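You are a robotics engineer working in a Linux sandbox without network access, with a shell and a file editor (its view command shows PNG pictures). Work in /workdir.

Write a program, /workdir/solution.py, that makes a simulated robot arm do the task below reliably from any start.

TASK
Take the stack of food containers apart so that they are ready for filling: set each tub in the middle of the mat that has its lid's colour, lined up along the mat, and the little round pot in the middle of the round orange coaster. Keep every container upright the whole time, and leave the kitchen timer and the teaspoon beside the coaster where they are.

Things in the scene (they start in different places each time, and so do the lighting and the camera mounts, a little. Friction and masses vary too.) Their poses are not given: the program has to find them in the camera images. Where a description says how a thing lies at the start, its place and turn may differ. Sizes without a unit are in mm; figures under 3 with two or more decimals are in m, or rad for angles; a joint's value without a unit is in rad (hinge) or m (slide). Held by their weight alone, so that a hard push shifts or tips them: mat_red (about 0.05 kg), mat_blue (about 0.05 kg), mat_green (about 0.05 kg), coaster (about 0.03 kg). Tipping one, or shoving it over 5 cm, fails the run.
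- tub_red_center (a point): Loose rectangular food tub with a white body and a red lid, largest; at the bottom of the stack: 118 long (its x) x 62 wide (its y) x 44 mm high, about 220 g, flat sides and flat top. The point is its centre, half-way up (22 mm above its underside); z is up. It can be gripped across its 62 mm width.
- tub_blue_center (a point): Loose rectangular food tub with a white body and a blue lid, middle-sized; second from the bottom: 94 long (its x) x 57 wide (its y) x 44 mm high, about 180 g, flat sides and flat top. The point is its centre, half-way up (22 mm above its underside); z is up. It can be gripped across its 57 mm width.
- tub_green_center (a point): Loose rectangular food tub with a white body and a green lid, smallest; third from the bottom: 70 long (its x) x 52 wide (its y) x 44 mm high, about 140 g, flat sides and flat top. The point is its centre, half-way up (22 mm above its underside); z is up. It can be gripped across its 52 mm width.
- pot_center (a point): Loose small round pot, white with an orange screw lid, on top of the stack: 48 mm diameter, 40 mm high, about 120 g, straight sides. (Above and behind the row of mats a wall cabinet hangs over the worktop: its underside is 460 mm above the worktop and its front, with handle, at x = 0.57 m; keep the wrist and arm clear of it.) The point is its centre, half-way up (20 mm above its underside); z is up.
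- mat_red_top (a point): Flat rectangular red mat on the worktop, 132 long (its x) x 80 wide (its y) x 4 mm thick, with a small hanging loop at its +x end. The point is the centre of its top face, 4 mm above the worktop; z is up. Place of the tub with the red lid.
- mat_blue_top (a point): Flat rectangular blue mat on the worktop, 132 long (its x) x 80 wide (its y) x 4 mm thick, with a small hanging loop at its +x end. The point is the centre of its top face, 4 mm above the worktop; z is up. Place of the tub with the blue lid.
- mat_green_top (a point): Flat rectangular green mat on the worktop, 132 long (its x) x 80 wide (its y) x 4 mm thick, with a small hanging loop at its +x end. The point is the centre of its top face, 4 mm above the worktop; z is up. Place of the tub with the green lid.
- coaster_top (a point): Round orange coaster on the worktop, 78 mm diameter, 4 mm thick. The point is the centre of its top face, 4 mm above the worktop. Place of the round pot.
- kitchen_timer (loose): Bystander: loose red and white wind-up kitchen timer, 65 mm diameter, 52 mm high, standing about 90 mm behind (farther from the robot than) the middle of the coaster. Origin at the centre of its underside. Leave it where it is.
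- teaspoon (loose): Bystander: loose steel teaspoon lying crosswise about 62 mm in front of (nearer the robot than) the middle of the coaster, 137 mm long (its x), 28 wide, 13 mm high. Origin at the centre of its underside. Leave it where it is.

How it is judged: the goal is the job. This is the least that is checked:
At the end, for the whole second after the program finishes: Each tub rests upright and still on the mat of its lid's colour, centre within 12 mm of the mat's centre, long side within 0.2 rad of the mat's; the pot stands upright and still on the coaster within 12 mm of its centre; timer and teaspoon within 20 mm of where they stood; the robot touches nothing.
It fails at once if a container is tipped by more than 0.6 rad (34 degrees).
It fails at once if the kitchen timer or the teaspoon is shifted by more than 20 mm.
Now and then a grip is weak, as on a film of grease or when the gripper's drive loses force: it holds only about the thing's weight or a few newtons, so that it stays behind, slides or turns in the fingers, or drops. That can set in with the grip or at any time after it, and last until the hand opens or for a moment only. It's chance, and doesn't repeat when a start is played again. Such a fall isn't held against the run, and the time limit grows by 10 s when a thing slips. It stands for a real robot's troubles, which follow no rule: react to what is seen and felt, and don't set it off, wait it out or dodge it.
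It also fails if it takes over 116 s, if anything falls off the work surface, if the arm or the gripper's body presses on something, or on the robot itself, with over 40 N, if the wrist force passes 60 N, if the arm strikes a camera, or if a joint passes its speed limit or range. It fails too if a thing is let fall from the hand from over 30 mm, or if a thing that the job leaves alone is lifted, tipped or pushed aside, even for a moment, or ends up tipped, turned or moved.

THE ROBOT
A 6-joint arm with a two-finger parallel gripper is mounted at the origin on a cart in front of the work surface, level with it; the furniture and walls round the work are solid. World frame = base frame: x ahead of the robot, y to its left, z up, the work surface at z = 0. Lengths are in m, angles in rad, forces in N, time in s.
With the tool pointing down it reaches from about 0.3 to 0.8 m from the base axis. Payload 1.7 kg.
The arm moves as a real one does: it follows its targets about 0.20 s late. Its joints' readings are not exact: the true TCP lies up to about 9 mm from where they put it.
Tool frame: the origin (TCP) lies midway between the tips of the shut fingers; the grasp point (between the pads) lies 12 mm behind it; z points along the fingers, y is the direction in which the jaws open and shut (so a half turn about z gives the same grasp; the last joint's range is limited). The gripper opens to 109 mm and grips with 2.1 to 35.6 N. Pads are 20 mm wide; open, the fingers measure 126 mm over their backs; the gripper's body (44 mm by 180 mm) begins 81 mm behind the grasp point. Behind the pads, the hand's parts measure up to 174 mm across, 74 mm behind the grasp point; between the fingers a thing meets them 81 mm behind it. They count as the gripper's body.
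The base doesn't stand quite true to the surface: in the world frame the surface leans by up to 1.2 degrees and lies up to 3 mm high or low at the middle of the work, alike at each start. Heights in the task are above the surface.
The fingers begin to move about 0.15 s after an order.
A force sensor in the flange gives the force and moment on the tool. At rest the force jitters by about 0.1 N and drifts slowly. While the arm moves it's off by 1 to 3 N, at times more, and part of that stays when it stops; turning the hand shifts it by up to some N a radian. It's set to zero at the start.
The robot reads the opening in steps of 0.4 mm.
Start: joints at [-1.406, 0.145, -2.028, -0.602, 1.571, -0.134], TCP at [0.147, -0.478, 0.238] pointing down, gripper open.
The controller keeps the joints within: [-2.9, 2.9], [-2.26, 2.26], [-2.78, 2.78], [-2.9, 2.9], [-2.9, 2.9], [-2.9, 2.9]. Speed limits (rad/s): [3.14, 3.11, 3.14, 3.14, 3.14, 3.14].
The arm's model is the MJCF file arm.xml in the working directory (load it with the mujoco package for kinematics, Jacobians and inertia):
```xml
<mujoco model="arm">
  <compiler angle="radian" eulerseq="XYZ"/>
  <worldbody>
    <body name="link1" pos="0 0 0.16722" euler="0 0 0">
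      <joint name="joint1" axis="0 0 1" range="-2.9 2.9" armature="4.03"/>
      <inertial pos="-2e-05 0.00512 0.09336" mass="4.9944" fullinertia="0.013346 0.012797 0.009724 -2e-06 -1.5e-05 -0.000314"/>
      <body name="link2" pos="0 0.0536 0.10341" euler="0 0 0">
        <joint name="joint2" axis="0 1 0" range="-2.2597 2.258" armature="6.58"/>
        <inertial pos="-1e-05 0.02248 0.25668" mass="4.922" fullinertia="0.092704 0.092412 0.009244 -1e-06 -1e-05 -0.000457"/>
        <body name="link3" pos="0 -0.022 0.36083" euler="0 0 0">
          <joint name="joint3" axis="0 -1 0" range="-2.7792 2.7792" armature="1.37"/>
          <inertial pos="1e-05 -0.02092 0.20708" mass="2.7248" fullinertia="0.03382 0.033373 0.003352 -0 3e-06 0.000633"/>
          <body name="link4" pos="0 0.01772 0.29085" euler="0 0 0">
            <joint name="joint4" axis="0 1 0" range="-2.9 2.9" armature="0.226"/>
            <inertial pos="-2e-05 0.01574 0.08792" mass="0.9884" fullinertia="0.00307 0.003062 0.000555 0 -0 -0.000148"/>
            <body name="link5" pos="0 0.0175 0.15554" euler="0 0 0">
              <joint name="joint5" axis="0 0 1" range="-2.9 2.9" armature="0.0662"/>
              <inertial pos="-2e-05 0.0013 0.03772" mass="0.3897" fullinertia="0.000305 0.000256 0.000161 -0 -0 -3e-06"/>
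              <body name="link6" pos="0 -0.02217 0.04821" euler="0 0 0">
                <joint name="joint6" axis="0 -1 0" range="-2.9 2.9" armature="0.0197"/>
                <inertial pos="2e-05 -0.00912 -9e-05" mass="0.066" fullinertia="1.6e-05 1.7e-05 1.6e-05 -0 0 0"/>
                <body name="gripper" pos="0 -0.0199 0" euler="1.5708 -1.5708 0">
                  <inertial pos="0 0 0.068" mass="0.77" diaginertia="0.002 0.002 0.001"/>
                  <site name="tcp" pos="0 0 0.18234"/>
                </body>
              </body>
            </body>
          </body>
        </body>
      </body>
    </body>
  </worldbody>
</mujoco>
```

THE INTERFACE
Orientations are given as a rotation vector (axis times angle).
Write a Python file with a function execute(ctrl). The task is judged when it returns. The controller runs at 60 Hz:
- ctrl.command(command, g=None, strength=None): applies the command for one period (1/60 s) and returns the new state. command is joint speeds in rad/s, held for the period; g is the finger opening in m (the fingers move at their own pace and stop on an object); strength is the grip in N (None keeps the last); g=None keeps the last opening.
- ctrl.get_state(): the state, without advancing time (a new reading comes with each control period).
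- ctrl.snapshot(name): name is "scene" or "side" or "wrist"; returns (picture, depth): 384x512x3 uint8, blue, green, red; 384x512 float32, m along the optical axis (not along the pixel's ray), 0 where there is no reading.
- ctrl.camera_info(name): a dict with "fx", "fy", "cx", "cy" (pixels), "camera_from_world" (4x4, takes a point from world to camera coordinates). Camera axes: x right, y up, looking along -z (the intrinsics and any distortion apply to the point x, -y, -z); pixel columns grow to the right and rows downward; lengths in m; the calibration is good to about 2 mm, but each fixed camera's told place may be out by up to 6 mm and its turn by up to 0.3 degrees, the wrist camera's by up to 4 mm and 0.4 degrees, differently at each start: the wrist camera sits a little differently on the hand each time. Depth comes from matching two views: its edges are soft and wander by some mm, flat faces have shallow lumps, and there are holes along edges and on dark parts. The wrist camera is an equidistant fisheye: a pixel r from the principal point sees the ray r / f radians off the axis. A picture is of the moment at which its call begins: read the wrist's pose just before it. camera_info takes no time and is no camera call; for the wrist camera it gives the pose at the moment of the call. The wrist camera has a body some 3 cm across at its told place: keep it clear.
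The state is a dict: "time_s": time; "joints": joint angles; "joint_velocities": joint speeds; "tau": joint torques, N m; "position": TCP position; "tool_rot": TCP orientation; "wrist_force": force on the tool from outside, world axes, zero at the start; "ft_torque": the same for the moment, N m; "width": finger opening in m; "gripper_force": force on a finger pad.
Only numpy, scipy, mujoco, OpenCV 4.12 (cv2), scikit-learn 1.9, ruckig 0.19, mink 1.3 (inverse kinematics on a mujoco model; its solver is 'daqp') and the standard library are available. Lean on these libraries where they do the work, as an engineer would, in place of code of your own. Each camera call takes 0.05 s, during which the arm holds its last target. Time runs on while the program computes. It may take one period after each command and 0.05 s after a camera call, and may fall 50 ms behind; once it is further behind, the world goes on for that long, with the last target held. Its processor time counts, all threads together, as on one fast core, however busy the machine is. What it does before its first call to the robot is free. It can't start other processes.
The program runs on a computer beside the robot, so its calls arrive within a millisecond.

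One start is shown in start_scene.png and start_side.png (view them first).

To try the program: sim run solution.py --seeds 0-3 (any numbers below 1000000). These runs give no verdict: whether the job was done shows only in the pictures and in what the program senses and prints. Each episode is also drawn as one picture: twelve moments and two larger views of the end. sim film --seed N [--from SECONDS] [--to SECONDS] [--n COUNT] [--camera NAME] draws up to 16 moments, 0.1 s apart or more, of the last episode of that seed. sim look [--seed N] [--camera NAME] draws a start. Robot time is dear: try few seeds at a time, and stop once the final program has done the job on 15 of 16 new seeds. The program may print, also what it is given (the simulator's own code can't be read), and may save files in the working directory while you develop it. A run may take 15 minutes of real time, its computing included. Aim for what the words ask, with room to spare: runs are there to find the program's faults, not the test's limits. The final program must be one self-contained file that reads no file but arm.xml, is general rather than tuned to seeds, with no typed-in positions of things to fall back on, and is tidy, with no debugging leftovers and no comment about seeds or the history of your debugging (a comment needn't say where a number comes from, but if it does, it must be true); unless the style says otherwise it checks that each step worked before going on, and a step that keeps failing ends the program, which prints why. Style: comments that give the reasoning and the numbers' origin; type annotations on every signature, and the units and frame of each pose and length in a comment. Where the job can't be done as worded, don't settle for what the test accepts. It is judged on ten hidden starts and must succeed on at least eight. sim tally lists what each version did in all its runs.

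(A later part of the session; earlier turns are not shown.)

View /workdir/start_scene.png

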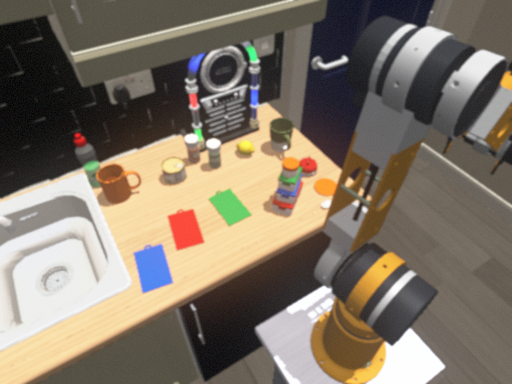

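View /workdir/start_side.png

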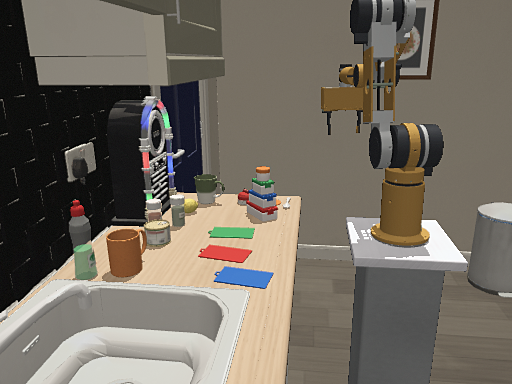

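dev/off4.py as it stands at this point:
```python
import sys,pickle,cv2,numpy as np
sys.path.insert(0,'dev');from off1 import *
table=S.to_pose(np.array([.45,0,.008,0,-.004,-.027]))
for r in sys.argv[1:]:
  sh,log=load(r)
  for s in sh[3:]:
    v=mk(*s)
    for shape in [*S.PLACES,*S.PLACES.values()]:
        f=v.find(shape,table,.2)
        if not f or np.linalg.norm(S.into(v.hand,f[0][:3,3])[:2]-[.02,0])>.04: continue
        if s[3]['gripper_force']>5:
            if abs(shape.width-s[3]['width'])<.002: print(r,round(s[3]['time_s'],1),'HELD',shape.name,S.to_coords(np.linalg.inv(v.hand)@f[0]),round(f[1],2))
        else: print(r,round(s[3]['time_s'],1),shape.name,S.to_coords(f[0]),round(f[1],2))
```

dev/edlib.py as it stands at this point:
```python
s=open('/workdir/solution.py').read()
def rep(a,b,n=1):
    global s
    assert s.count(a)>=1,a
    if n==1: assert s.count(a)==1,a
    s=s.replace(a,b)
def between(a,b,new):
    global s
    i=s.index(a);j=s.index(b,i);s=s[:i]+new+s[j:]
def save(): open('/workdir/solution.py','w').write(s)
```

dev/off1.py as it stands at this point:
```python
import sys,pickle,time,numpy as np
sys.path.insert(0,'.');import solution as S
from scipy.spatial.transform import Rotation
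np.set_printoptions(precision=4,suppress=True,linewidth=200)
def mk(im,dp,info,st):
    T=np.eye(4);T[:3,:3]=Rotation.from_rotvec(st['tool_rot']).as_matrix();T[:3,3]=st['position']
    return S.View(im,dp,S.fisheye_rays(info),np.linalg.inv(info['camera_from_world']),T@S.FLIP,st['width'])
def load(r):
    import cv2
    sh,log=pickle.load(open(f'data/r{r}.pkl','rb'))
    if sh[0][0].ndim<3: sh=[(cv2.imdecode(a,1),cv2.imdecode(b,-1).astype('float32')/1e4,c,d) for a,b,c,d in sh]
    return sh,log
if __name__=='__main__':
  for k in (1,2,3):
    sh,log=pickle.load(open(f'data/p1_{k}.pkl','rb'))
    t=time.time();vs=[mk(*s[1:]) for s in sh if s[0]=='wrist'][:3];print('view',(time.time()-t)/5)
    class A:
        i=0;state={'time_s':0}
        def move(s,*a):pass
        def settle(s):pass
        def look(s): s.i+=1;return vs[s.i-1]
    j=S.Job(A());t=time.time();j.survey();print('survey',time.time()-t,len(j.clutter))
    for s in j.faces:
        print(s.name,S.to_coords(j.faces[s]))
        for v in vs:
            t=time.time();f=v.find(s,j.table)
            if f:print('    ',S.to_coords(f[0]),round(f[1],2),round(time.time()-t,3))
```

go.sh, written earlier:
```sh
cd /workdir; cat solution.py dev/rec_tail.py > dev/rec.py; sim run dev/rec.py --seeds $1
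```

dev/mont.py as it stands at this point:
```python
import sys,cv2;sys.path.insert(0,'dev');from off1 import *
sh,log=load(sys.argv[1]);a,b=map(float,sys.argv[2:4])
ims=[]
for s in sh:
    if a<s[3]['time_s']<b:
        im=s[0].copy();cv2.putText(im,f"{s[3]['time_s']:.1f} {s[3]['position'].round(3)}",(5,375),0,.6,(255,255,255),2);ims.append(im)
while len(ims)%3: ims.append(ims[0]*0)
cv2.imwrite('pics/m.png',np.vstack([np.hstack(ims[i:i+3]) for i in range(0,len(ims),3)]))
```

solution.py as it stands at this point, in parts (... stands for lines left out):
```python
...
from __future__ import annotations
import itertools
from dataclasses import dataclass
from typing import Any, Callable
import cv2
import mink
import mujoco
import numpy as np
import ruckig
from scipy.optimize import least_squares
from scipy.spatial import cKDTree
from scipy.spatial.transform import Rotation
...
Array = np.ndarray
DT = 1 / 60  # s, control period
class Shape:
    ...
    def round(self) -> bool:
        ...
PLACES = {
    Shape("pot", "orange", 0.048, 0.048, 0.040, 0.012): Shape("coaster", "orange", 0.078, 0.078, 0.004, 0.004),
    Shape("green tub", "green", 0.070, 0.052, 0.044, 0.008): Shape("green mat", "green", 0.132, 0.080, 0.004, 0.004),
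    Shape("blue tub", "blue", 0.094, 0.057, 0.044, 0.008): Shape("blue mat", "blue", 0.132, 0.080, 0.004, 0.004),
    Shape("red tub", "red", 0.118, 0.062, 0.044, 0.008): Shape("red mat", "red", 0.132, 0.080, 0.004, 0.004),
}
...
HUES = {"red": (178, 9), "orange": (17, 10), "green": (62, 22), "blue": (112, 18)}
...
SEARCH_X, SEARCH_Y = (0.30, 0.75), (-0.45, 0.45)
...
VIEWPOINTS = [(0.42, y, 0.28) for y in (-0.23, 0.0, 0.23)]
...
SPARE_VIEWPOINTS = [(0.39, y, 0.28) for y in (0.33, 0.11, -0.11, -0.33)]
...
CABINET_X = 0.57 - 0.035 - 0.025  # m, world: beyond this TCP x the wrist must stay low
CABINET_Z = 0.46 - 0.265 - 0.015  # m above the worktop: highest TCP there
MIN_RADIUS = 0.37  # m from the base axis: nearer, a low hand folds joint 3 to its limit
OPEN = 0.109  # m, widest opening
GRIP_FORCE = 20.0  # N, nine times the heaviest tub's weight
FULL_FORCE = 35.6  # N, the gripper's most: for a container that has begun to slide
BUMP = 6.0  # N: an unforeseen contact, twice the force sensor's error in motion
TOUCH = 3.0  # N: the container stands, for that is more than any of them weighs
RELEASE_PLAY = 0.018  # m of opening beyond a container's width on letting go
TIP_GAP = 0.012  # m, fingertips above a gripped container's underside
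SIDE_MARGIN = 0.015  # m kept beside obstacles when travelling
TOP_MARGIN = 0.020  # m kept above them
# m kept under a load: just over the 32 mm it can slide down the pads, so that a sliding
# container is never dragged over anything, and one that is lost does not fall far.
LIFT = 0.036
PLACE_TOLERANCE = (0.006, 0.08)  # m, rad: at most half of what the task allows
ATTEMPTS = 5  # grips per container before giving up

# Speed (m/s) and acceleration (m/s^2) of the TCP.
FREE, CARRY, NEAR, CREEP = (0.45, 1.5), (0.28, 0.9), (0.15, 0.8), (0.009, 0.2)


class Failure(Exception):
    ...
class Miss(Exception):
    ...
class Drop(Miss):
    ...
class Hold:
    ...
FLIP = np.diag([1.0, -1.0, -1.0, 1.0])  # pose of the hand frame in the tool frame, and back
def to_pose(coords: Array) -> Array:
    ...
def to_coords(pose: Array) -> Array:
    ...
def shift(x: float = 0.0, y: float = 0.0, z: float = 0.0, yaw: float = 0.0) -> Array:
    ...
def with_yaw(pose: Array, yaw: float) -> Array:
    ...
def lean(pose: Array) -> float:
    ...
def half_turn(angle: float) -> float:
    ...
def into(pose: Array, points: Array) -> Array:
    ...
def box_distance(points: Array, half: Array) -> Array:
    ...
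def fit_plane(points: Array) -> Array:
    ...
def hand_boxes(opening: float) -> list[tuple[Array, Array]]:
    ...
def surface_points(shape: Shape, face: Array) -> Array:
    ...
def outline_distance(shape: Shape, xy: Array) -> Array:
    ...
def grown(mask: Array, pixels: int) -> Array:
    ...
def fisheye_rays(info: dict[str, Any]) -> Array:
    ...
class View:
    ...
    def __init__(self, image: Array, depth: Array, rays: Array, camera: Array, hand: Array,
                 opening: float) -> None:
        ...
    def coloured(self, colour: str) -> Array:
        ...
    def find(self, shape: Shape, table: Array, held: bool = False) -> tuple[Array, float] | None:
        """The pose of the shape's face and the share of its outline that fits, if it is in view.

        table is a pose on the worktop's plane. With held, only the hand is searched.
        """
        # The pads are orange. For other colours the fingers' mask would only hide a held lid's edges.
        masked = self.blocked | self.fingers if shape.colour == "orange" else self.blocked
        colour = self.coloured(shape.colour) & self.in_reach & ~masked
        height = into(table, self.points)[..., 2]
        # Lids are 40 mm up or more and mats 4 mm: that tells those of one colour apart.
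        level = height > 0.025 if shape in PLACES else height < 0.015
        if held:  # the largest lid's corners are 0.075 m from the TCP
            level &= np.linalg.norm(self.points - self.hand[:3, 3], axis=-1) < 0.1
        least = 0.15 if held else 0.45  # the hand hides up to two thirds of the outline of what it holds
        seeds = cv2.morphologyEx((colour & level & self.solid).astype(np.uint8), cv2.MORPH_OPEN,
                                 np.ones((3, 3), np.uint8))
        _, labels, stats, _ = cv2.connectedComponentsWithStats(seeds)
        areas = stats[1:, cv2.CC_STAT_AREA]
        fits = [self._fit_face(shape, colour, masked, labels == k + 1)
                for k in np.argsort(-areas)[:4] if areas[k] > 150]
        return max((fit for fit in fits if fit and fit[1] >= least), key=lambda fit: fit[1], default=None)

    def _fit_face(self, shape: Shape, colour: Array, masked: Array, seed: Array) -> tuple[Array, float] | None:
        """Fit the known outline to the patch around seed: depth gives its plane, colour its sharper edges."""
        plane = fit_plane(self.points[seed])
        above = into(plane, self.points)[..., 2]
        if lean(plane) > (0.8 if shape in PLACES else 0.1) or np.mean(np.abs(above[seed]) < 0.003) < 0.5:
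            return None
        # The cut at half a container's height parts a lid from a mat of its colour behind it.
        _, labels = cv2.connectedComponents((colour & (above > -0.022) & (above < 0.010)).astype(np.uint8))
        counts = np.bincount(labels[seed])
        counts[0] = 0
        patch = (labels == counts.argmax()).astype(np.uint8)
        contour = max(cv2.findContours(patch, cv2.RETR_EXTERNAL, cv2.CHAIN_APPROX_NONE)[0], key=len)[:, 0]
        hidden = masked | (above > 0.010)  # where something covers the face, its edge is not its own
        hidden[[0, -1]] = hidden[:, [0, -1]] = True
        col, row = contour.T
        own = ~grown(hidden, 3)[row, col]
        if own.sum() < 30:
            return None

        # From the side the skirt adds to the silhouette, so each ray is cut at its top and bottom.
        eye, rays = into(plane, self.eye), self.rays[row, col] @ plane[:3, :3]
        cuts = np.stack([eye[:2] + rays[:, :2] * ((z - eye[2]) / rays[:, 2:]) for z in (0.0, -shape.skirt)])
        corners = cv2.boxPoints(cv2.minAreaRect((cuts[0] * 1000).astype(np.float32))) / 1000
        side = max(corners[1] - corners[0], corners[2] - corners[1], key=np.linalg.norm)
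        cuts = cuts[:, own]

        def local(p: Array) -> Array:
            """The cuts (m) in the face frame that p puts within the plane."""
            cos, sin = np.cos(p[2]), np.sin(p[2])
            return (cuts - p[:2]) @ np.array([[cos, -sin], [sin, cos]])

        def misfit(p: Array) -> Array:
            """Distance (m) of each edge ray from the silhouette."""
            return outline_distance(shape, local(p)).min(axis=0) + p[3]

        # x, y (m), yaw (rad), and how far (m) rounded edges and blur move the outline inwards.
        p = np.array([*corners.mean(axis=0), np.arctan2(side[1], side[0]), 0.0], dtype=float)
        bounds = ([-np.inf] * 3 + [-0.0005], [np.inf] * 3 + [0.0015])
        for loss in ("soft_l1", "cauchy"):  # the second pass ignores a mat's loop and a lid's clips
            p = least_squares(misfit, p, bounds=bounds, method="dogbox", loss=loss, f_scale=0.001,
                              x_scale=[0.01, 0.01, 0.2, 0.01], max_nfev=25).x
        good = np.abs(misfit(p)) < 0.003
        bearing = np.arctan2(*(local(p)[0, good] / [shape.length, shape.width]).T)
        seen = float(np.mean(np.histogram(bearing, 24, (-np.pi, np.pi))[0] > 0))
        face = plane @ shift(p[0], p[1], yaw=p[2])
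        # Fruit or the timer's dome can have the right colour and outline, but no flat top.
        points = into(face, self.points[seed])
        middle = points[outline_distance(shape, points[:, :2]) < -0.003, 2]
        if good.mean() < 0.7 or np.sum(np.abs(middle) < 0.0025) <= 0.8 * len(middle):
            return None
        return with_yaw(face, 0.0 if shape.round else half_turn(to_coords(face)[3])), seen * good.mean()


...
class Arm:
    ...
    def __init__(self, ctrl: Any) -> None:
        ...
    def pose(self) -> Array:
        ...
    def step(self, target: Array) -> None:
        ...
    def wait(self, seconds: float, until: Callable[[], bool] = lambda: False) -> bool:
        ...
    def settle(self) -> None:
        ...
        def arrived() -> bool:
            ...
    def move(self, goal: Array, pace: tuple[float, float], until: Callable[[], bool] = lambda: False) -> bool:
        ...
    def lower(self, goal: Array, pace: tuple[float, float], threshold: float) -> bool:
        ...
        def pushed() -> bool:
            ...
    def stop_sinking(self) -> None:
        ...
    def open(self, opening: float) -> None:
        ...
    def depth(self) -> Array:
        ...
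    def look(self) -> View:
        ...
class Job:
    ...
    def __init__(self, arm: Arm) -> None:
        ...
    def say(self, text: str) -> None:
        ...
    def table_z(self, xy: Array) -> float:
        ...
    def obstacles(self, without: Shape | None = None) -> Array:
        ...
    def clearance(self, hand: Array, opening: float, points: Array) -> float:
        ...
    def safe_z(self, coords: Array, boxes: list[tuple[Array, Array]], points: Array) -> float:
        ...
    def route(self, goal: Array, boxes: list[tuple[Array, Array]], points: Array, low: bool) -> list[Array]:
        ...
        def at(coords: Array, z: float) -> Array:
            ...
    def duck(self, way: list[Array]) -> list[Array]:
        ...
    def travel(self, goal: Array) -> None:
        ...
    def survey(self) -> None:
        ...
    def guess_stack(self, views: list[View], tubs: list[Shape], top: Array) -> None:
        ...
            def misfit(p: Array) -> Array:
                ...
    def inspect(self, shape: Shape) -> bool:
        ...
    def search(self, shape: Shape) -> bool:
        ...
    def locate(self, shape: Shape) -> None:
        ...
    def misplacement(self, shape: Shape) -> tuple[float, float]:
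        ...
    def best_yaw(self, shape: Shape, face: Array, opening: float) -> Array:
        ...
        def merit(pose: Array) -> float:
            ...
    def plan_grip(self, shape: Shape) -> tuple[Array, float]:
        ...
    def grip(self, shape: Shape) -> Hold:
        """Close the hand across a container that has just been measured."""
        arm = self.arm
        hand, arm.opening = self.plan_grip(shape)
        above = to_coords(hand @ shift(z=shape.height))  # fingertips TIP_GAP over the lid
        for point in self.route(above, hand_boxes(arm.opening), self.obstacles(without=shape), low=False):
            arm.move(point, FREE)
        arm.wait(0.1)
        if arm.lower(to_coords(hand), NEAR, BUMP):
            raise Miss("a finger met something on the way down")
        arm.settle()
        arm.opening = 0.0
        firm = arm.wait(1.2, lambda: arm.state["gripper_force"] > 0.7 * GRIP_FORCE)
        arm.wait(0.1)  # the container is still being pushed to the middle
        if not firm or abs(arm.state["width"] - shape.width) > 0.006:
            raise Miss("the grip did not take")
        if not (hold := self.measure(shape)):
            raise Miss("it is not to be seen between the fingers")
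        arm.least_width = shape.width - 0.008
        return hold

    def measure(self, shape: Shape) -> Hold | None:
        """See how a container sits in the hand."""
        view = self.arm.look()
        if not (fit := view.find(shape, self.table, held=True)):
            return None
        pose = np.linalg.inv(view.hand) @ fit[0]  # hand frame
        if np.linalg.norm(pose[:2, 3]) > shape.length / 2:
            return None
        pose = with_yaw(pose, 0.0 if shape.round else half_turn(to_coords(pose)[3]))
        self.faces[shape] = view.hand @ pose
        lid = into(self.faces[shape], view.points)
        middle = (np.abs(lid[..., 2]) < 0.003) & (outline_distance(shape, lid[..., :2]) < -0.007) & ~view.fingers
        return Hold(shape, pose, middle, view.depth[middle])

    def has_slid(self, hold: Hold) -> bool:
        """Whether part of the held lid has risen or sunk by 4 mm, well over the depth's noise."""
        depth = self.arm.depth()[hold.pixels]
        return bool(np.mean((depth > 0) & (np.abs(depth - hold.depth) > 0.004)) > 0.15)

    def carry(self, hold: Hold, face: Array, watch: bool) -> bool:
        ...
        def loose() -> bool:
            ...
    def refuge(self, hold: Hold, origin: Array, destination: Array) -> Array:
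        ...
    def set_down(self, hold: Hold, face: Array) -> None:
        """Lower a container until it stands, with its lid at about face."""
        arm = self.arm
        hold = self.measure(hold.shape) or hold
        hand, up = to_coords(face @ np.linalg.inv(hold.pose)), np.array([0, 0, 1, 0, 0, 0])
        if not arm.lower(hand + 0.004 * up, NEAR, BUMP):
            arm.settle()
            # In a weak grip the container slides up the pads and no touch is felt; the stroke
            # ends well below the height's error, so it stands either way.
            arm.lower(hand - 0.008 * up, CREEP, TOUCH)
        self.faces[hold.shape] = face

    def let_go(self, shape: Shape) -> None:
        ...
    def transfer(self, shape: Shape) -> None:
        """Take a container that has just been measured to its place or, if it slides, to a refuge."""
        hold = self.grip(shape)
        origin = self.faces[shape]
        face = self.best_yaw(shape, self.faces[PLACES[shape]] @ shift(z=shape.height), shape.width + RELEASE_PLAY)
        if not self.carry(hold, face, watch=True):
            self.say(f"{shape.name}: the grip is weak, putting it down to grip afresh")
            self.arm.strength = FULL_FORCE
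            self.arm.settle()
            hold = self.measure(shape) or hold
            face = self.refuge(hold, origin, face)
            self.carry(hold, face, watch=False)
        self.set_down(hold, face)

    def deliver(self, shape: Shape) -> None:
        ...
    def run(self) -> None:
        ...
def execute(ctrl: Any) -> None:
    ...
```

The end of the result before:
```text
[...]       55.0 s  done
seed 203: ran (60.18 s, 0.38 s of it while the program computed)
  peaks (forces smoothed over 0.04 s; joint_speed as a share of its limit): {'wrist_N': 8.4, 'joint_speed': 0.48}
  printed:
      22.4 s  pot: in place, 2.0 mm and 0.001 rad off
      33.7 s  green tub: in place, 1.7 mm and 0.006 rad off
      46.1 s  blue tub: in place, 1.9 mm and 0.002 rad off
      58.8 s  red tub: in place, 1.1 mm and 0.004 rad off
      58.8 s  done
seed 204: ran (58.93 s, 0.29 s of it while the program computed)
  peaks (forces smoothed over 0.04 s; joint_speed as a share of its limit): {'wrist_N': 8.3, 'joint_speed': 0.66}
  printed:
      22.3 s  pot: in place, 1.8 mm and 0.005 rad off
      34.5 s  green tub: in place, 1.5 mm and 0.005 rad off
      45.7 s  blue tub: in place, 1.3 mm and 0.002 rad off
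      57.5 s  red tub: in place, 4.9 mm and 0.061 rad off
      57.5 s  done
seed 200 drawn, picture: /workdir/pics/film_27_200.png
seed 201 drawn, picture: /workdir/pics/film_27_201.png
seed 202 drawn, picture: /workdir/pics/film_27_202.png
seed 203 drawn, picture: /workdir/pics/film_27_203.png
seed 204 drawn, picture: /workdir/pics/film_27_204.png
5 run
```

```bash
cd /workdir; sh dev/go.sh 204 | tail -6; python dev/off4.py 9 2>&1 | grep red
```

View /workdir/pics/film_27_204.png

```text
      45.9 s  blue tub: in place, 1.3 mm and 0.003 rad off
      57.5 s  red tub: in place, 4.1 mm and 0.042 rad off
      57.5 s  done
    saved 9
seed 204 drawn, picture: /workdir/pics/film_28_204.png
1 run
9 5.5 red mat [ 0.4849  0.2823  0.0106 -0.1082  0.0031 -0.0304] 0.93
9 47.5 red tub [ 0.4748 -0.0612  0.0513  1.2432 -0.0107 -0.0303] 1.0
9 49.4 HELD red tub [ 0.0008  0.0013  0.0303 -0.0009  0.0024  0.0055] 0.67
9 54.2 HELD red tub [ 0.0011  0.0013  0.0302 -0.002   0.0021  0.0053] 0.67
9 57.5 red tub [ 0.4843  0.2835  0.0541 -0.1083  0.0053 -0.025 ] 1.0
```

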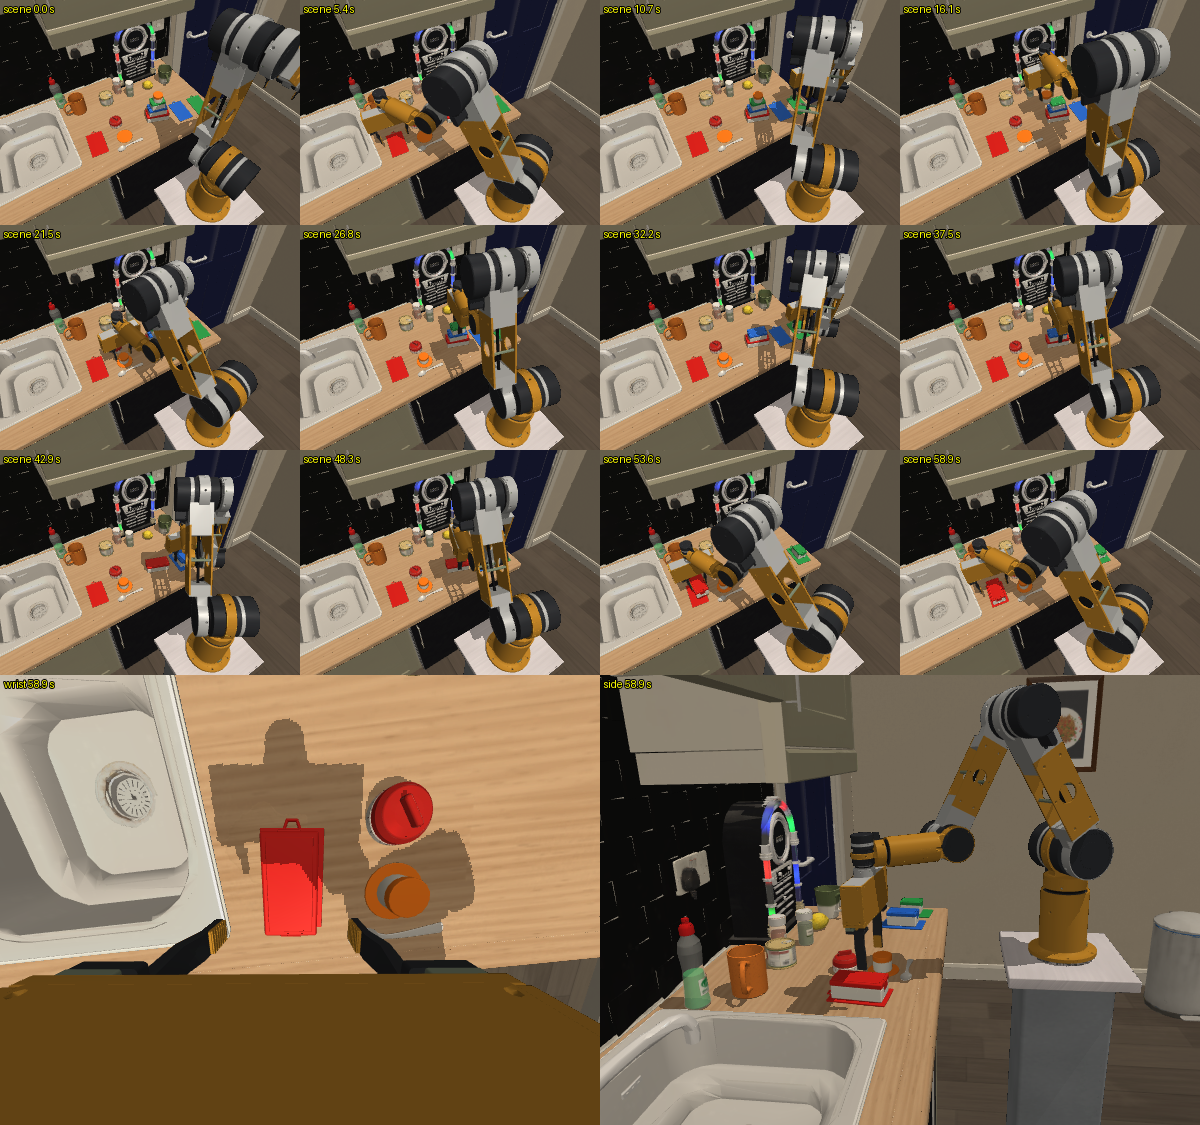

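```bash
cd /workdir; cp solution.py dev/old.py; python - <<'E'
import sys,re;sys.path.insert(0,'dev')
from edlib import *
rep('''        plane = fit_plane(self.points[seed])
''','''        if shape in PLACES:
            plane = fit_plane(self.points[seed])
        else:  # the strip of a mat that shows around its tub is too thin to give a plane
            plane = fit_plane(self.points[self.low & ~colour]) @ shift(z=shape.height)
''')
rep("lean(plane) > (0.8 if shape in PLACES else 0.1)","lean(plane) > 0.8")
save()
E
cat > dev/off8.py <<'E'
import sys;sys.path.insert(0,'dev');from off1 import *
import old as O
table=S.to_pose(np.array([.45,0,.008,0,-.004,-.027]))
for r in (1,2,3,4,7,9):
    sh,log=load(r)
    for a,b in zip(S.PLACES.values(),O.PLACES.values()):
        ref=None
        for i,s in enumerate(sh):
            if s[3]['gripper_force']>1:continue
            v=mk(*s);o=O.View.__new__(O.View);o.__dict__=v.__dict__
            f=v.find(a,table);g=o.find(b,table)
            if i<3:
                if g and not f: print('lost',r,a.name,round(g[1],2))
                continue
            if not (f or g) or np.linalg.norm(S.into(v.hand,(f or g)[0][:3,3])[:2]-[.03,0])>.03: continue
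            if ref is None: ref=S.to_coords(g[0])
            print(r,round(s[3]['time_s']),a.name,f and ((S.to_coords(f[0])-ref)*1e3).round(1),f and round(f[1],2),'old',g and ((S.to_coords(g[0])-ref)*1e3).round(1))
E
python dev/off8.py
```

```text
lost 1 coaster 0.46
1 6 coaster [ 0.  -0.   0.3  0.   0.1 -4.7] 1.0 old [0. 0. 0. 0. 0. 0.]
1 21 coaster [-0.2  0.   0.2 -0.  -0.3 -4.7] 0.96 old [-0.3  0.1 -0.1 -0.  -2.6 -5.4]
1 9 green mat [-0.  -0.  -0.  -0.   0.7 -0.3] 0.93 old [0. 0. 0. 0. 0. 0.]
1 41 green mat [ 0.  -0.  -0.  -0.7  1.1 -0.7] 0.93 old [ 0.  -0.  -0.1 -0.7 -0.2 -1.4]
1 8 blue mat [ 0.   0.   0.2  0.1 -2.3  0.9] 0.93 old [0. 0. 0. 0. 0. 0.]
1 51 blue mat [ 0.1  0.   0.1  2.8 -2.2  0.6] 0.85 old [ 0.   0.1 -0.2  2.8 -2.2 -0.6]
1 7 red mat [ 0.  -0.   0.2  0.1  1.6  0.2] 0.93 old [0. 0. 0. 0. 0. 0.]
2 7 coaster [-0.   0.   0.1  0.  -1.1 -4.8] 1.0 old [0. 0. 0. 0. 0. 0.]
2 23 coaster [ 2.   0.3 -0.   0.  -2.7 -4.4] 0.83 old [ 2.   0.3 -0.3 -0.  -2.3 -3.1]
2 10 green mat [ 0.   0.   0.1  0.1 -1.8  1.5] 0.93 old [0. 0. 0. 0. 0. 0.]
2 35 green mat [ 0.2 -0.1  0.1  1.1 -1.8  2. ] 0.93 old [ 0.1 -0.  -0.1  1.1 -2.1  0.4]
2 5 blue mat [ 0.  -0.   0.2 -0.1  1.8  0. ] 0.93 old [0. 0. 0. 0. 0. 0.]
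2 46 blue mat [-0.   0.1  0.2  1.4  2.3 -0.2] 0.51 old [-0.   0.2 -0.1  1.4  1.5 -0.1]
2 10 red mat [ 0.  -0.   0.1 -0.   0.6 -0.2] 0.93 old [0. 0. 0. 0. 0. 0.]
3 7 coaster [ 0.  -0.   0.2  0.   1.1 -2.2] 1.0 old [0. 0. 0. 0. 0. 0.]
3 22 coaster [ 0.  -0.   0.2  0.   0.9 -2.3] 0.92 old [-0.  -0.  -0.1  0.   1.1 -2.8]
3 9 green mat [ 0.  -0.   0.1 -0.   1.5  0.8] 0.93 old [0. 0. 0. 0. 0. 0.]
3 35 green mat [ 0.  -0.1  0.1 -1.4  1.6  0.7] 0.93 old [ 0.  -0.1 -0.1 -1.3  0.1  0.7]
3 6 blue mat [-0.  -0.   0.1 -0.   1.7 -0.9] 0.93 old [0. 0. 0. 0. 0. 0.]
3 47 blue mat [-0.  -0.1  0.2 -1.5  2.1 -1.7] 0.51 old [-0.  -0.1 -0.  -1.7  2.1  0.3]
3 8 red mat [ 0.  -0.   0.2  0.   0.4  0.7] 0.93 old [0. 0. 0. 0. 0. 0.]
4 11 coaster [-0.   0.  -0.   0.  -0.3 -3.8] 1.0 old [0. 0. 0. 0. 0. 0.]
4 28 coaster [ 0.7  1.3  0.  -0.   0.9 -4.9] 1.0 old [ 0.6  1.3 -0.1  0.   0.7 -6.3]
4 8 green mat [ 0.  -0.   0.1  0.   1.3  1.3] 0.93 old [0. 0. 0. 0. 0. 0.]
4 39 green mat [-0.3  0.1  0.2  0.9  1.1  1.3] 0.93 old [-0.3  0.2 -0.1  0.9 -0.3 -0.7]
4 6 blue mat [ 0.  -0.   0.3  0.  -0.5 -0.1] 0.93 old [0. 0. 0. 0. 0. 0.]
4 56 blue mat [-0.4  0.1  0.3 -1.4 -0.7 -0.5] 0.51 old [-0.4  0.2 -0.1 -1.6 -0.9  0.4]
4 7 red mat [ 0.  -0.   0.2 -0.   1.1  0.5] 0.93 old [0. 0. 0. 0. 0. 0.]
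4 49 red mat [ 0.1 -0.2  0.4 -1.6  0.8 -0.4] 0.75 old [ 0.1 -0.2  0.1 -1.5  1.  -0.1]
7 7 coaster [ 0.  -0.   0.2 -0.   1.5 -1.9] 1.0 old [0. 0. 0. 0. 0. 0.]
7 22 coaster [-0.   0.   0.2  0.   2.  -1.3] 1.0 old [-0.1  0.1 -0.   0.  -0.7 -1.1]
7 46 coaster [-0.1 -0.   0.2  0.   2.  -2. ] 1.0 old [-0.1  0.  -0.1 -0.   0.1 -1.7]
7 68 coaster [-0.   0.1  0.1 -0.   1.9 -1.9] 1.0 old [-0.1  0.1 -0.1  0.  -0.9 -1. ]
7 8 green mat [ 0.   0.   0.1  0.  -1.3  0.1] 0.93 old [0. 0. 0. 0. 0. 0.]
7 33 green mat [-0.  -0.   0.1 -1.  -1.3  0.6] 0.93 old [-0.  -0.  -0.  -1.  -0.1  0.5]
7 45 green mat [ 0.2 -0.   0.2 -0.7 -1.3  1.3] 0.93 old [ 0.2 -0.  -0.1 -0.7 -1.1  0.2]
7 70 green mat [ 0.1  0.   0.2  0.7 -1.4  0.7] 0.93 old [ 0.   0.  -0.1  0.6 -1.8 -0.8]
7 6 blue mat [ 0.  -0.   0.1  0.1 -1.3  0.4] 0.93 old [0. 0. 0. 0. 0. 0.]
7 50 blue mat [  -0.2  -16.4    0.1 -294.2   -0.9   -0.1] 0.93 old [  -0.2  -16.4    0.  -294.2   -0.9    0.9]
7 59 blue mat [-10.5 -36.   -0.1 121.6  -1.    0.3] 0.93 old [-10.5 -36.   -0.3 121.6   0.6   0.4]
7 67 blue mat [ -9.6 -35.4  -0.  122.6  -2.2  -0.9] 0.55 old [ -9.6 -35.4  -0.2 122.5  -0.9   0.3]
7 9 red mat [ 0.  -0.   0.1  0.   0.4  1.4] 0.93 old [0. 0. 0. 0. 0. 0.]
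7 74 red mat [ 0.1 -0.   0.1  0.6 -0.   1.1] 0.93 old [ 0.1 -0.   0.   0.6  0.9  0.3]
9 7 coaster [ 0.  -0.   0.2  0.   3.2 -2.2] 1.0 old [0. 0. 0. 0. 0. 0.]
9 22 coaster [-0.   0.   0.2 -0.   3.2 -2.3] 0.96 old [-0.1  0.  -0.1 -0.   1.9 -3.4]
9 11 green mat [ 0.  -0.   0.2 -0.   0.4  0.1] 0.93 old [0. 0. 0. 0. 0. 0.]
9 35 green mat [ 0.2 -0.1  0.2  0.8  0.5  0.2] 0.93 old [ 0.2 -0.  -0.   0.9 -1.1  0.6]
9 10 blue mat [ 0.  -0.   0.1  0.1  1.6  0.4] 0.93 old [0. 0. 0. 0. 0. 0.]
9 46 blue mat [-0.  -0.1  0.2 -1.1  1.8  0.2] 0.76 old [-0.  -0.1  0.1 -1.   5.5  1.8]
9 5 red mat [ 0.1 -0.   0.3  0.1 -1.   1.3] 0.93 old [0. 0. 0. 0. 0. 0.]
9 58 red mat [ 0.4 -0.3  0.2 -3.7 -1.2  1.6] 0.46 old [ 0.3 -0.4  1.4 -3.6 41.8 -0.6]
```

```bash
cd /workdir; sim run solution.py --seeds 300-305 | grep -v -e drawn -e printed
```

```text
seed 300: ran (58.88 s, 0.33 s of it while the program computed)
  peaks (forces smoothed over 0.04 s; joint_speed as a share of its limit): {'wrist_N': 9.16, 'joint_speed': 0.47}
      22.8 s  pot: in place, 1.8 mm and 0.002 rad off
      36.6 s  green tub: in place, 2.3 mm and 0.004 rad off
      48.8 s  blue tub: in place, 1.3 mm and 0.002 rad off
      57.5 s  red tub: in place, 1.2 mm and 0.002 rad off
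      57.5 s  done
seed 301: ran (58.67 s, 0.58 s of it while the program computed)
  peaks (forces smoothed over 0.04 s; joint_speed as a share of its limit): {'wrist_N': 9.66, 'joint_speed': 0.55}
      22.2 s  pot: in place, 1.9 mm and 0.001 rad off
      33.5 s  green tub: in place, 1.4 mm and 0.004 rad off
      45.2 s  blue tub: in place, 1.2 mm and 0.004 rad off
      57.2 s  red tub: in place, 1.7 mm and 0.006 rad off
      57.2 s  done
seed 302: ran (57.78 s, 0.37 s of it while the program computed)
  peaks (forces smoothed over 0.04 s; joint_speed as a share of its limit): {'wrist_N': 10.07, 'joint_speed': 0.5}
      22.9 s  pot: in place, 2.5 mm and 0.006 rad off
      34.9 s  green tub: in place, 1.8 mm and 0.007 rad off
      46.6 s  blue tub: in place, 1.9 mm and 0.002 rad off
      56.4 s  red tub: in place, 1.1 mm and 0.003 rad off
      56.4 s  done
seed 303: ran (56.57 s, 0.33 s of it while the program computed)
  peaks (forces smoothed over 0.04 s; joint_speed as a share of its limit): {'wrist_N': 8.22, 'joint_speed': 0.47}
      22.7 s  pot: in place, 2.3 mm and 0.003 rad off
      33.6 s  green tub: in place, 2.3 mm and 0.006 rad off
      44.8 s  blue tub: in place, 2.4 mm and 0.002 rad off
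      55.1 s  red tub: in place, 1.4 mm and 0.001 rad off
      55.1 s  done
seed 304: ran (67.08 s, 0.3 s of it while the program computed)
  peaks (forces smoothed over 0.04 s; joint_speed as a share of its limit): {'wrist_N': 10.71, 'joint_speed': 0.43}
      21.2 s  pot: in place, 1.8 mm and 0.004 rad off
      32.9 s  green tub: in place, 1.5 mm and 0.003 rad off
      45.4 s  blue tub: in place, 1.3 mm and 0.002 rad off
      49.3 s  red tub: it is not to be seen between the fingers
      53.0 s  red tub: it is not to be seen between the fingers
      56.6 s  red tub: it is not to be seen between the fingers
      60.3 s  red tub: it is not to be seen between the fingers
      63.9 s  red tub: it is not to be seen between the fingers
      65.7 s  stopped: the red tub is not in its place after 5 grips
seed 305: ran (66.38 s, 0.15 s of it while the program computed)
  peaks (forces smoothed over 0.04 s; joint_speed as a share of its limit): {'wrist_N': 9.74, 'joint_speed': 0.43}
      22.1 s  pot: in place, 1.8 mm and 0.002 rad off
      33.9 s  green tub: in place, 2.1 mm and 0.007 rad off
      45.3 s  blue tub: in place, 1.3 mm and 0.005 rad off
      48.6 s  red tub: it is not to be seen between the fingers
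      52.3 s  red tub: it is not to be seen between the fingers
      55.9 s  red tub: it is not to be seen between the fingers
      59.6 s  red tub: it is not to be seen between the fingers
      63.2 s  red tub: it is not to be seen between the fingers
      65.0 s  stopped: the red tub is not in its place after 5 grips
6 run
```

```bash
cd /workdir; sed 's/^ATTEMPTS = 5/ATTEMPTS = 1/' solution.py | cat - dev/rec_tail.py > dev/rec.py; sim run dev/rec.py --seeds 305 | tail -5; python - <<'E'
import sys,cv2;sys.path.insert(0,'dev');from off1 import *
table=S.to_pose(np.array([.45,0,.008,0,-.004,-.027]))
sh,log=load(10)
s=[s for s in sh if s[3]['gripper_force']>1][-1];v=mk(*s)
red=list(S.PLACES)[3]
ls=S.least_squares
def spy(f,p,*a,**k):
    r=ls(f,p,*a,**k)
    if len(p)==4: print(p,r.x,r.nfev,r.status,np.mean(abs(r.fun)<.003))
    return r
S.least_squares=spy
print(v.find(red,table,True))
a=s[0].copy();a[v.coloured('red')]=(0,255,0);a[v.blocked]//=2
z=S.into(v.hand,v.points)[...,2]
cv2.imwrite('pics/m.png',np.hstack([s[0],a,cv2.applyColorMap((np.clip((z+.02)/.1,0,1)*255).astype('uint8'),cv2.COLORMAP_TURBO)]))
E
```

View /workdir/pics/m.png

```text
      48.7 s  red tub: it is not to be seen between the fingers
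      50.5 s  stopped: the red tub is not in its place after 1 grips
    saved 10
seed 305 drawn, picture: /workdir/pics/film_35_305.png
1 run
[-0.003  -0.0002  1.4246  0.    ] [ 0.0028 -0.0263  1.4312  0.0015] 13 2 0.5116279069767442
[ 0.0028 -0.0263  1.4312  0.0015] [ 0.0014 -0.0287  1.4284  0.0004] 25 0 0.46511627906976744
None
```

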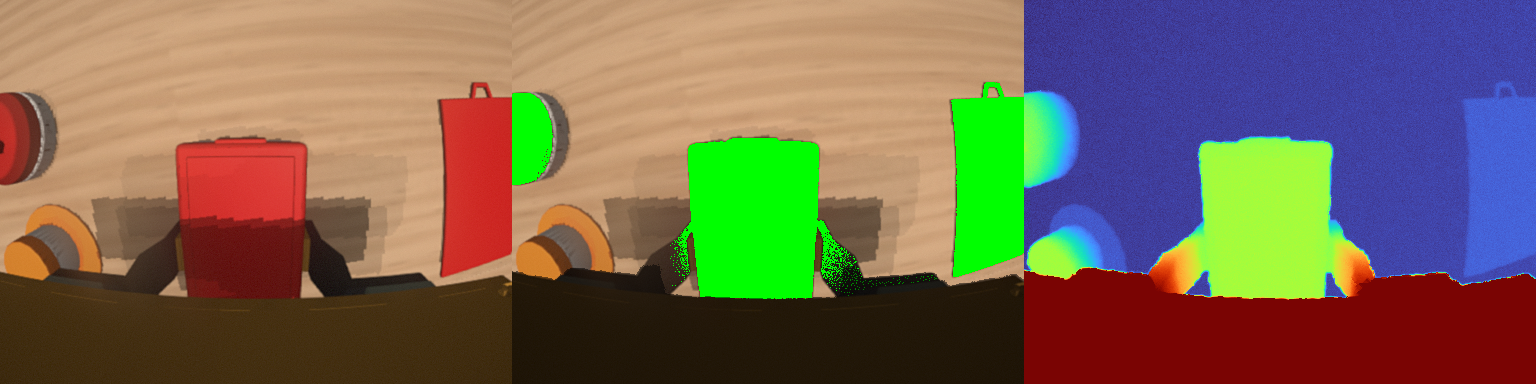

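```bash
cd /workdir; cp solution.py dev/old.py; python - <<'E'
import sys,cv2;sys.path.insert(0,'dev');from off1 import *
for r in (0,1,2,3,4,6,7,9,10):
    sh,log=load(r);out=[]
    for a in list(S.PLACES)[1:]:
        ss=[s for s in sh if s[3]['gripper_force']>1 and abs(s[3]['width']-a.width)<.002]
        if not ss: continue
        v=mk(*ss[0]);P=S.into(v.hand,v.points);sat=v.hsv[...,1];c=v.coloured(a.colour)
        lid=(abs(P[...,2]-.031)<.003)&(abs(P[...,1])<.02)&(abs(P[...,0])<.03)
        fin=c&v.fingers&(abs(P[...,1])>a.width/2+.005)
        m=np.median(sat[lid]);out.append(f"{a.colour} {m:.0f} lid1% {np.percentile(sat[lid],1)/m:.2f} fin n={fin.sum()} {np.percentile(sat[fin],[50,95])/m if fin.any() else ''}")
    print(r,' | '.join(out))
E
python - <<'E'
import sys,re;sys.path.insert(0,'dev')
from edlib import *
rep('''        # The pads are orange. For other colours the fingers' mask would only hide a held lid's edges.
        masked = self.blocked | self.fingers if shape.colour == "orange" else self.blocked
        colour = self.coloured(shape.colour) & self.in_reach & ~masked
''','''        # The pads are orange. For other colours the fingers' mask would only hide a held lid's edges,
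        # and it is enough to drop what glare has tinted there: that is far less saturated than the lid.
        masked = self.blocked | self.fingers if shape.colour == "orange" else self.blocked
        colour, saturation = self.coloured(shape.colour) & self.in_reach & ~masked, self.hsv[..., 1]
        if not colour.any():
            return None
        colour &= ~self.fingers | (saturation > 0.75 * np.median(saturation[colour]))
''')
between('    def measure(','    def has_slid(','''    def measure(self, shape: Shape, expected: Array) -> Hold | None:
        """See how a container sits in the hand; None if its lid is not there.

        If the lid's outline can't be made out, expected (its pose in the hand frame) will do,
        provided that the depth shows the lid there.
        """
        view = self.arm.look()
        fit = view.find(shape, self.table, held=True)
        pose = np.linalg.inv(view.hand) @ fit[0] if fit else expected  # hand frame
        pose = with_yaw(pose, 0.0 if shape.round else half_turn(to_coords(pose)[3]))
        lid = into(view.hand @ pose, view.points)
        middle = (np.abs(lid[..., 2]) < 0.003) & (outline_distance(shape, lid[..., :2]) < -0.007) & ~view.fingers
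        if np.linalg.norm(pose[:2, 3]) > shape.length / 2 or middle.sum() < 1000:  # pixels, a quarter of the pot's
            return None
        self.faces[shape] = view.hand @ pose
        return Hold(shape, pose, middle, view.depth[middle])

''')
rep('self.measure(shape)):\n            raise Miss','self.measure(shape, np.linalg.inv(arm.pose()) @ self.faces[shape])):\n            raise Miss')
rep('self.measure(hold.shape) or hold','self.measure(hold.shape, hold.pose) or hold')
rep('self.measure(shape) or hold','self.measure(shape, hold.pose) or hold')
save()
E
cat > dev/off9.py <<'E'
import sys;sys.path.insert(0,'dev');from off1 import *
import old as O
table=S.to_pose(np.array([.45,0,.008,0,-.004,-.027]));res={}
for r in range(11):
    sh,log=load(r)
    for s in sh:
        for a,b in zip(S.PLACES,O.PLACES):
            if s[3]['gripper_force']>1 and abs(s[3]['width']-a.width)<.002:
                v=mk(*s);o=O.View.__new__(O.View);o.__dict__=v.__dict__
                f=v.find(a,table,True);g=o.find(b,table,True)
                if not(f and g) or abs(f[0]-g[0])[:3,3].max()>.0007: print(r,a.name,f and (S.to_coords(np.linalg.inv(v.hand)@f[0]),f[1]),g and (S.to_coords(np.linalg.inv(v.hand)@g[0]),g[1]))
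                class A: look=lambda s:v
                j=S.Job(A());j.table=table;h=j.measure(a,np.eye(4))
                res.setdefault(a.name,[]).append((f[1],h.pixels.sum(),abs(S.to_coords(h.pose)[3])))
for k,v in res.items(): print(k,len(v),np.min(v,0),np.max(v,0))
E
python dev/off9.py;awk 'length>120{print FILENAME": "FNR": "length}' solution.py
```

```text
0 green 160 lid1% 0.91 fin n=16 [0.8531 0.975 ] | blue 190 lid1% 0.92 fin n=60 [0.8605 1.0371] | red 208 lid1% 0.97 fin n=164 [0.4303 0.5899]
1 green 163 lid1% 0.85 fin n=1 [0.6626 0.6626] | blue 196 lid1% 0.87 fin n=114 [0.949  1.0426] | red 210 lid1% 0.91 fin n=50 [0.9714 1.055 ]
2 green 168 lid1% 0.93 fin n=10 [0.9137 0.9881] | blue 198 lid1% 0.93 fin n=26 [0.4747 1.0669] | red 212 lid1% 0.96 fin n=11 [0.8915 1.0212]
3 green 169 lid1% 0.90 fin n=13 [0.8107 1.0355] | blue 201 lid1% 0.91 fin n=6 [0.8856 1.1493] | red 214 lid1% 0.93 fin n=15 [0.8505 1.0467]
4 green 165 lid1% 0.93 fin n=7 [0.6727 0.9309] | blue 190 lid1% 0.93 fin n=11 [0.5158 1.0053] | red 206 lid1% 0.96 fin n=6 [0.3835 0.5934]
6 green 161 lid1% 0.93 fin n=1 [0.4845 0.4845] | blue 188 lid1% 0.93 fin n=16 [0.7367 0.9441]
7 green 165 lid1% 0.92 fin n=2 [0.7242 0.7706] | blue 193 lid1% 0.94 fin n=0  | red 208 lid1% 0.95 fin n=6 [0.7692 0.9603]
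9 green 165 lid1% 0.95 fin n=1 [0.5333 0.5333] | blue 198 lid1% 0.96 fin n=47 [0.4293 0.9035] | red 206 lid1% 0.97 fin n=3 [0.6359 0.6665]
10 green 157 lid1% 0.84 fin n=3 [0.6433 0.6777] | blue 191 lid1% 0.92 fin n=11 [0.4031 0.5366] | red 208 lid1% 0.92 fin n=568 [0.5    0.7019]
10 red tub (array([-0.0003, -0.0007,  0.0305,  0.0005, -0.0036,  0.0097]), np.float64(0.6666666666666666)) None
pot 26 [   0.375 3019.       0.   ] [   0.625 3160.       0.   ]
green tub 26 [   0.579  6539.        0.0012] [   1.     7783.        0.0327]
blue tub 26 [   0.6667 9738.        0.0003] [    0.75   11873.         0.0284]
red tub 16 [    0.5833 13401.         0.0005] [    0.6667 15912.         0.0116]
```

```bash
cd /workdir; sed -i "s/# pixels, a quarter of the pot's/# pixels, a third of the pot's/" solution.py; sim run solution.py --seeds 304 | grep -v -e drawn -e printed; sim run solution.py --seeds 400-405 | grep -v -e drawn -e printed
```

```text
seed 304: ran (58.8 s, 0.52 s of it while the program computed)
  peaks (forces smoothed over 0.04 s; joint_speed as a share of its limit): {'wrist_N': 10.36, 'joint_speed': 0.43}
      21.4 s  pot: in place, 2.0 mm and 0.004 rad off
      33.0 s  green tub: in place, 1.5 mm and 0.012 rad off
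      45.5 s  blue tub: in place, 1.4 mm and 0.002 rad off
      57.4 s  red tub: in place, 0.9 mm and 0.002 rad off
      57.4 s  done
1 run
seed 400: ran (57.18 s, 0.33 s of it while the program computed)
  peaks (forces smoothed over 0.04 s; joint_speed as a share of its limit): {'wrist_N': 7.84, 'joint_speed': 0.64}
      22.6 s  pot: in place, 1.9 mm and 0.006 rad off
      34.4 s  green tub: in place, 1.7 mm and 0.004 rad off
      45.6 s  blue tub: in place, 1.7 mm and 0.002 rad off
      55.8 s  red tub: in place, 1.6 mm and 0.005 rad off
      55.8 s  done
seed 401: ran (56.67 s, 0.5 s of it while the program computed)
  peaks (forces smoothed over 0.04 s; joint_speed as a share of its limit): {'wrist_N': 10.52, 'joint_speed': 0.43}
      23.6 s  pot: in place, 2.1 mm and 0.005 rad off
      35.6 s  green tub: in place, 1.4 mm and 0.007 rad off
      46.6 s  blue tub: in place, 1.8 mm and 0.008 rad off
      55.3 s  red tub: in place, 1.6 mm and 0.002 rad off
      55.3 s  done
seed 402: ran (68.47 s, 0.4 s of it while the program computed)
  peaks (forces smoothed over 0.04 s; joint_speed as a share of its limit): {'wrist_N': 8.27, 'joint_speed': 0.72}
      22.9 s  pot: in place, 1.9 mm and 0.005 rad off
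      36.0 s  green tub: in place, 1.7 mm and 0.005 rad off
      50.1 s  blue tub: in place, 1.1 mm and 0.005 rad off
      54.1 s  red tub: the grip is weak, putting it down to grip afresh
      67.1 s  red tub: in place, 1.7 mm and 0.005 rad off
      67.1 s  done
seed 403: ran (58.39 s, 0.31 s of it while the program computed)
  peaks (forces smoothed over 0.04 s; joint_speed as a share of its limit): {'wrist_N': 8.76, 'joint_speed': 0.63}
      21.6 s  pot: in place, 2.2 mm and 0.002 rad off
      33.0 s  green tub: in place, 2.0 mm and 0.003 rad off
      44.4 s  blue tub: in place, 1.7 mm and 0.003 rad off
      57.0 s  red tub: in place, 1.5 mm and 0.003 rad off
      57.0 s  done
seed 404: ran (56.13 s, 0.33 s of it while the program computed)
  peaks (forces smoothed over 0.04 s; joint_speed as a share of its limit): {'wrist_N': 7.6, 'joint_speed': 0.5}
      23.3 s  pot: in place, 2.1 mm and 0.007 rad off
      34.7 s  green tub: in place, 1.7 mm and 0.006 rad off
      45.9 s  blue tub: in place, 2.2 mm and 0.002 rad off
      54.8 s  red tub: in place, 1.9 mm and 0.001 rad off
      54.8 s  done
seed 405: ran (69.38 s, 0.49 s of it while the program computed)
  peaks (forces smoothed over 0.04 s; joint_speed as a share of its limit): {'wrist_N': 13.0, 'joint_speed': 0.36}
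      23.7 s  pot: in place, 2.8 mm and 0.005 rad off
      36.8 s  green tub: in place, 2.2 mm and 0.003 rad off
      41.2 s  blue tub: the grip is weak, putting it down to grip afresh
      46.4 s  blue tub: the grip is weak, putting it down to grip afresh
      59.1 s  blue tub: in place, 1.7 mm and 0.006 rad off
      68.0 s  red tub: in place, 1.1 mm and 0.003 rad off
      68.0 s  done
6 run
```

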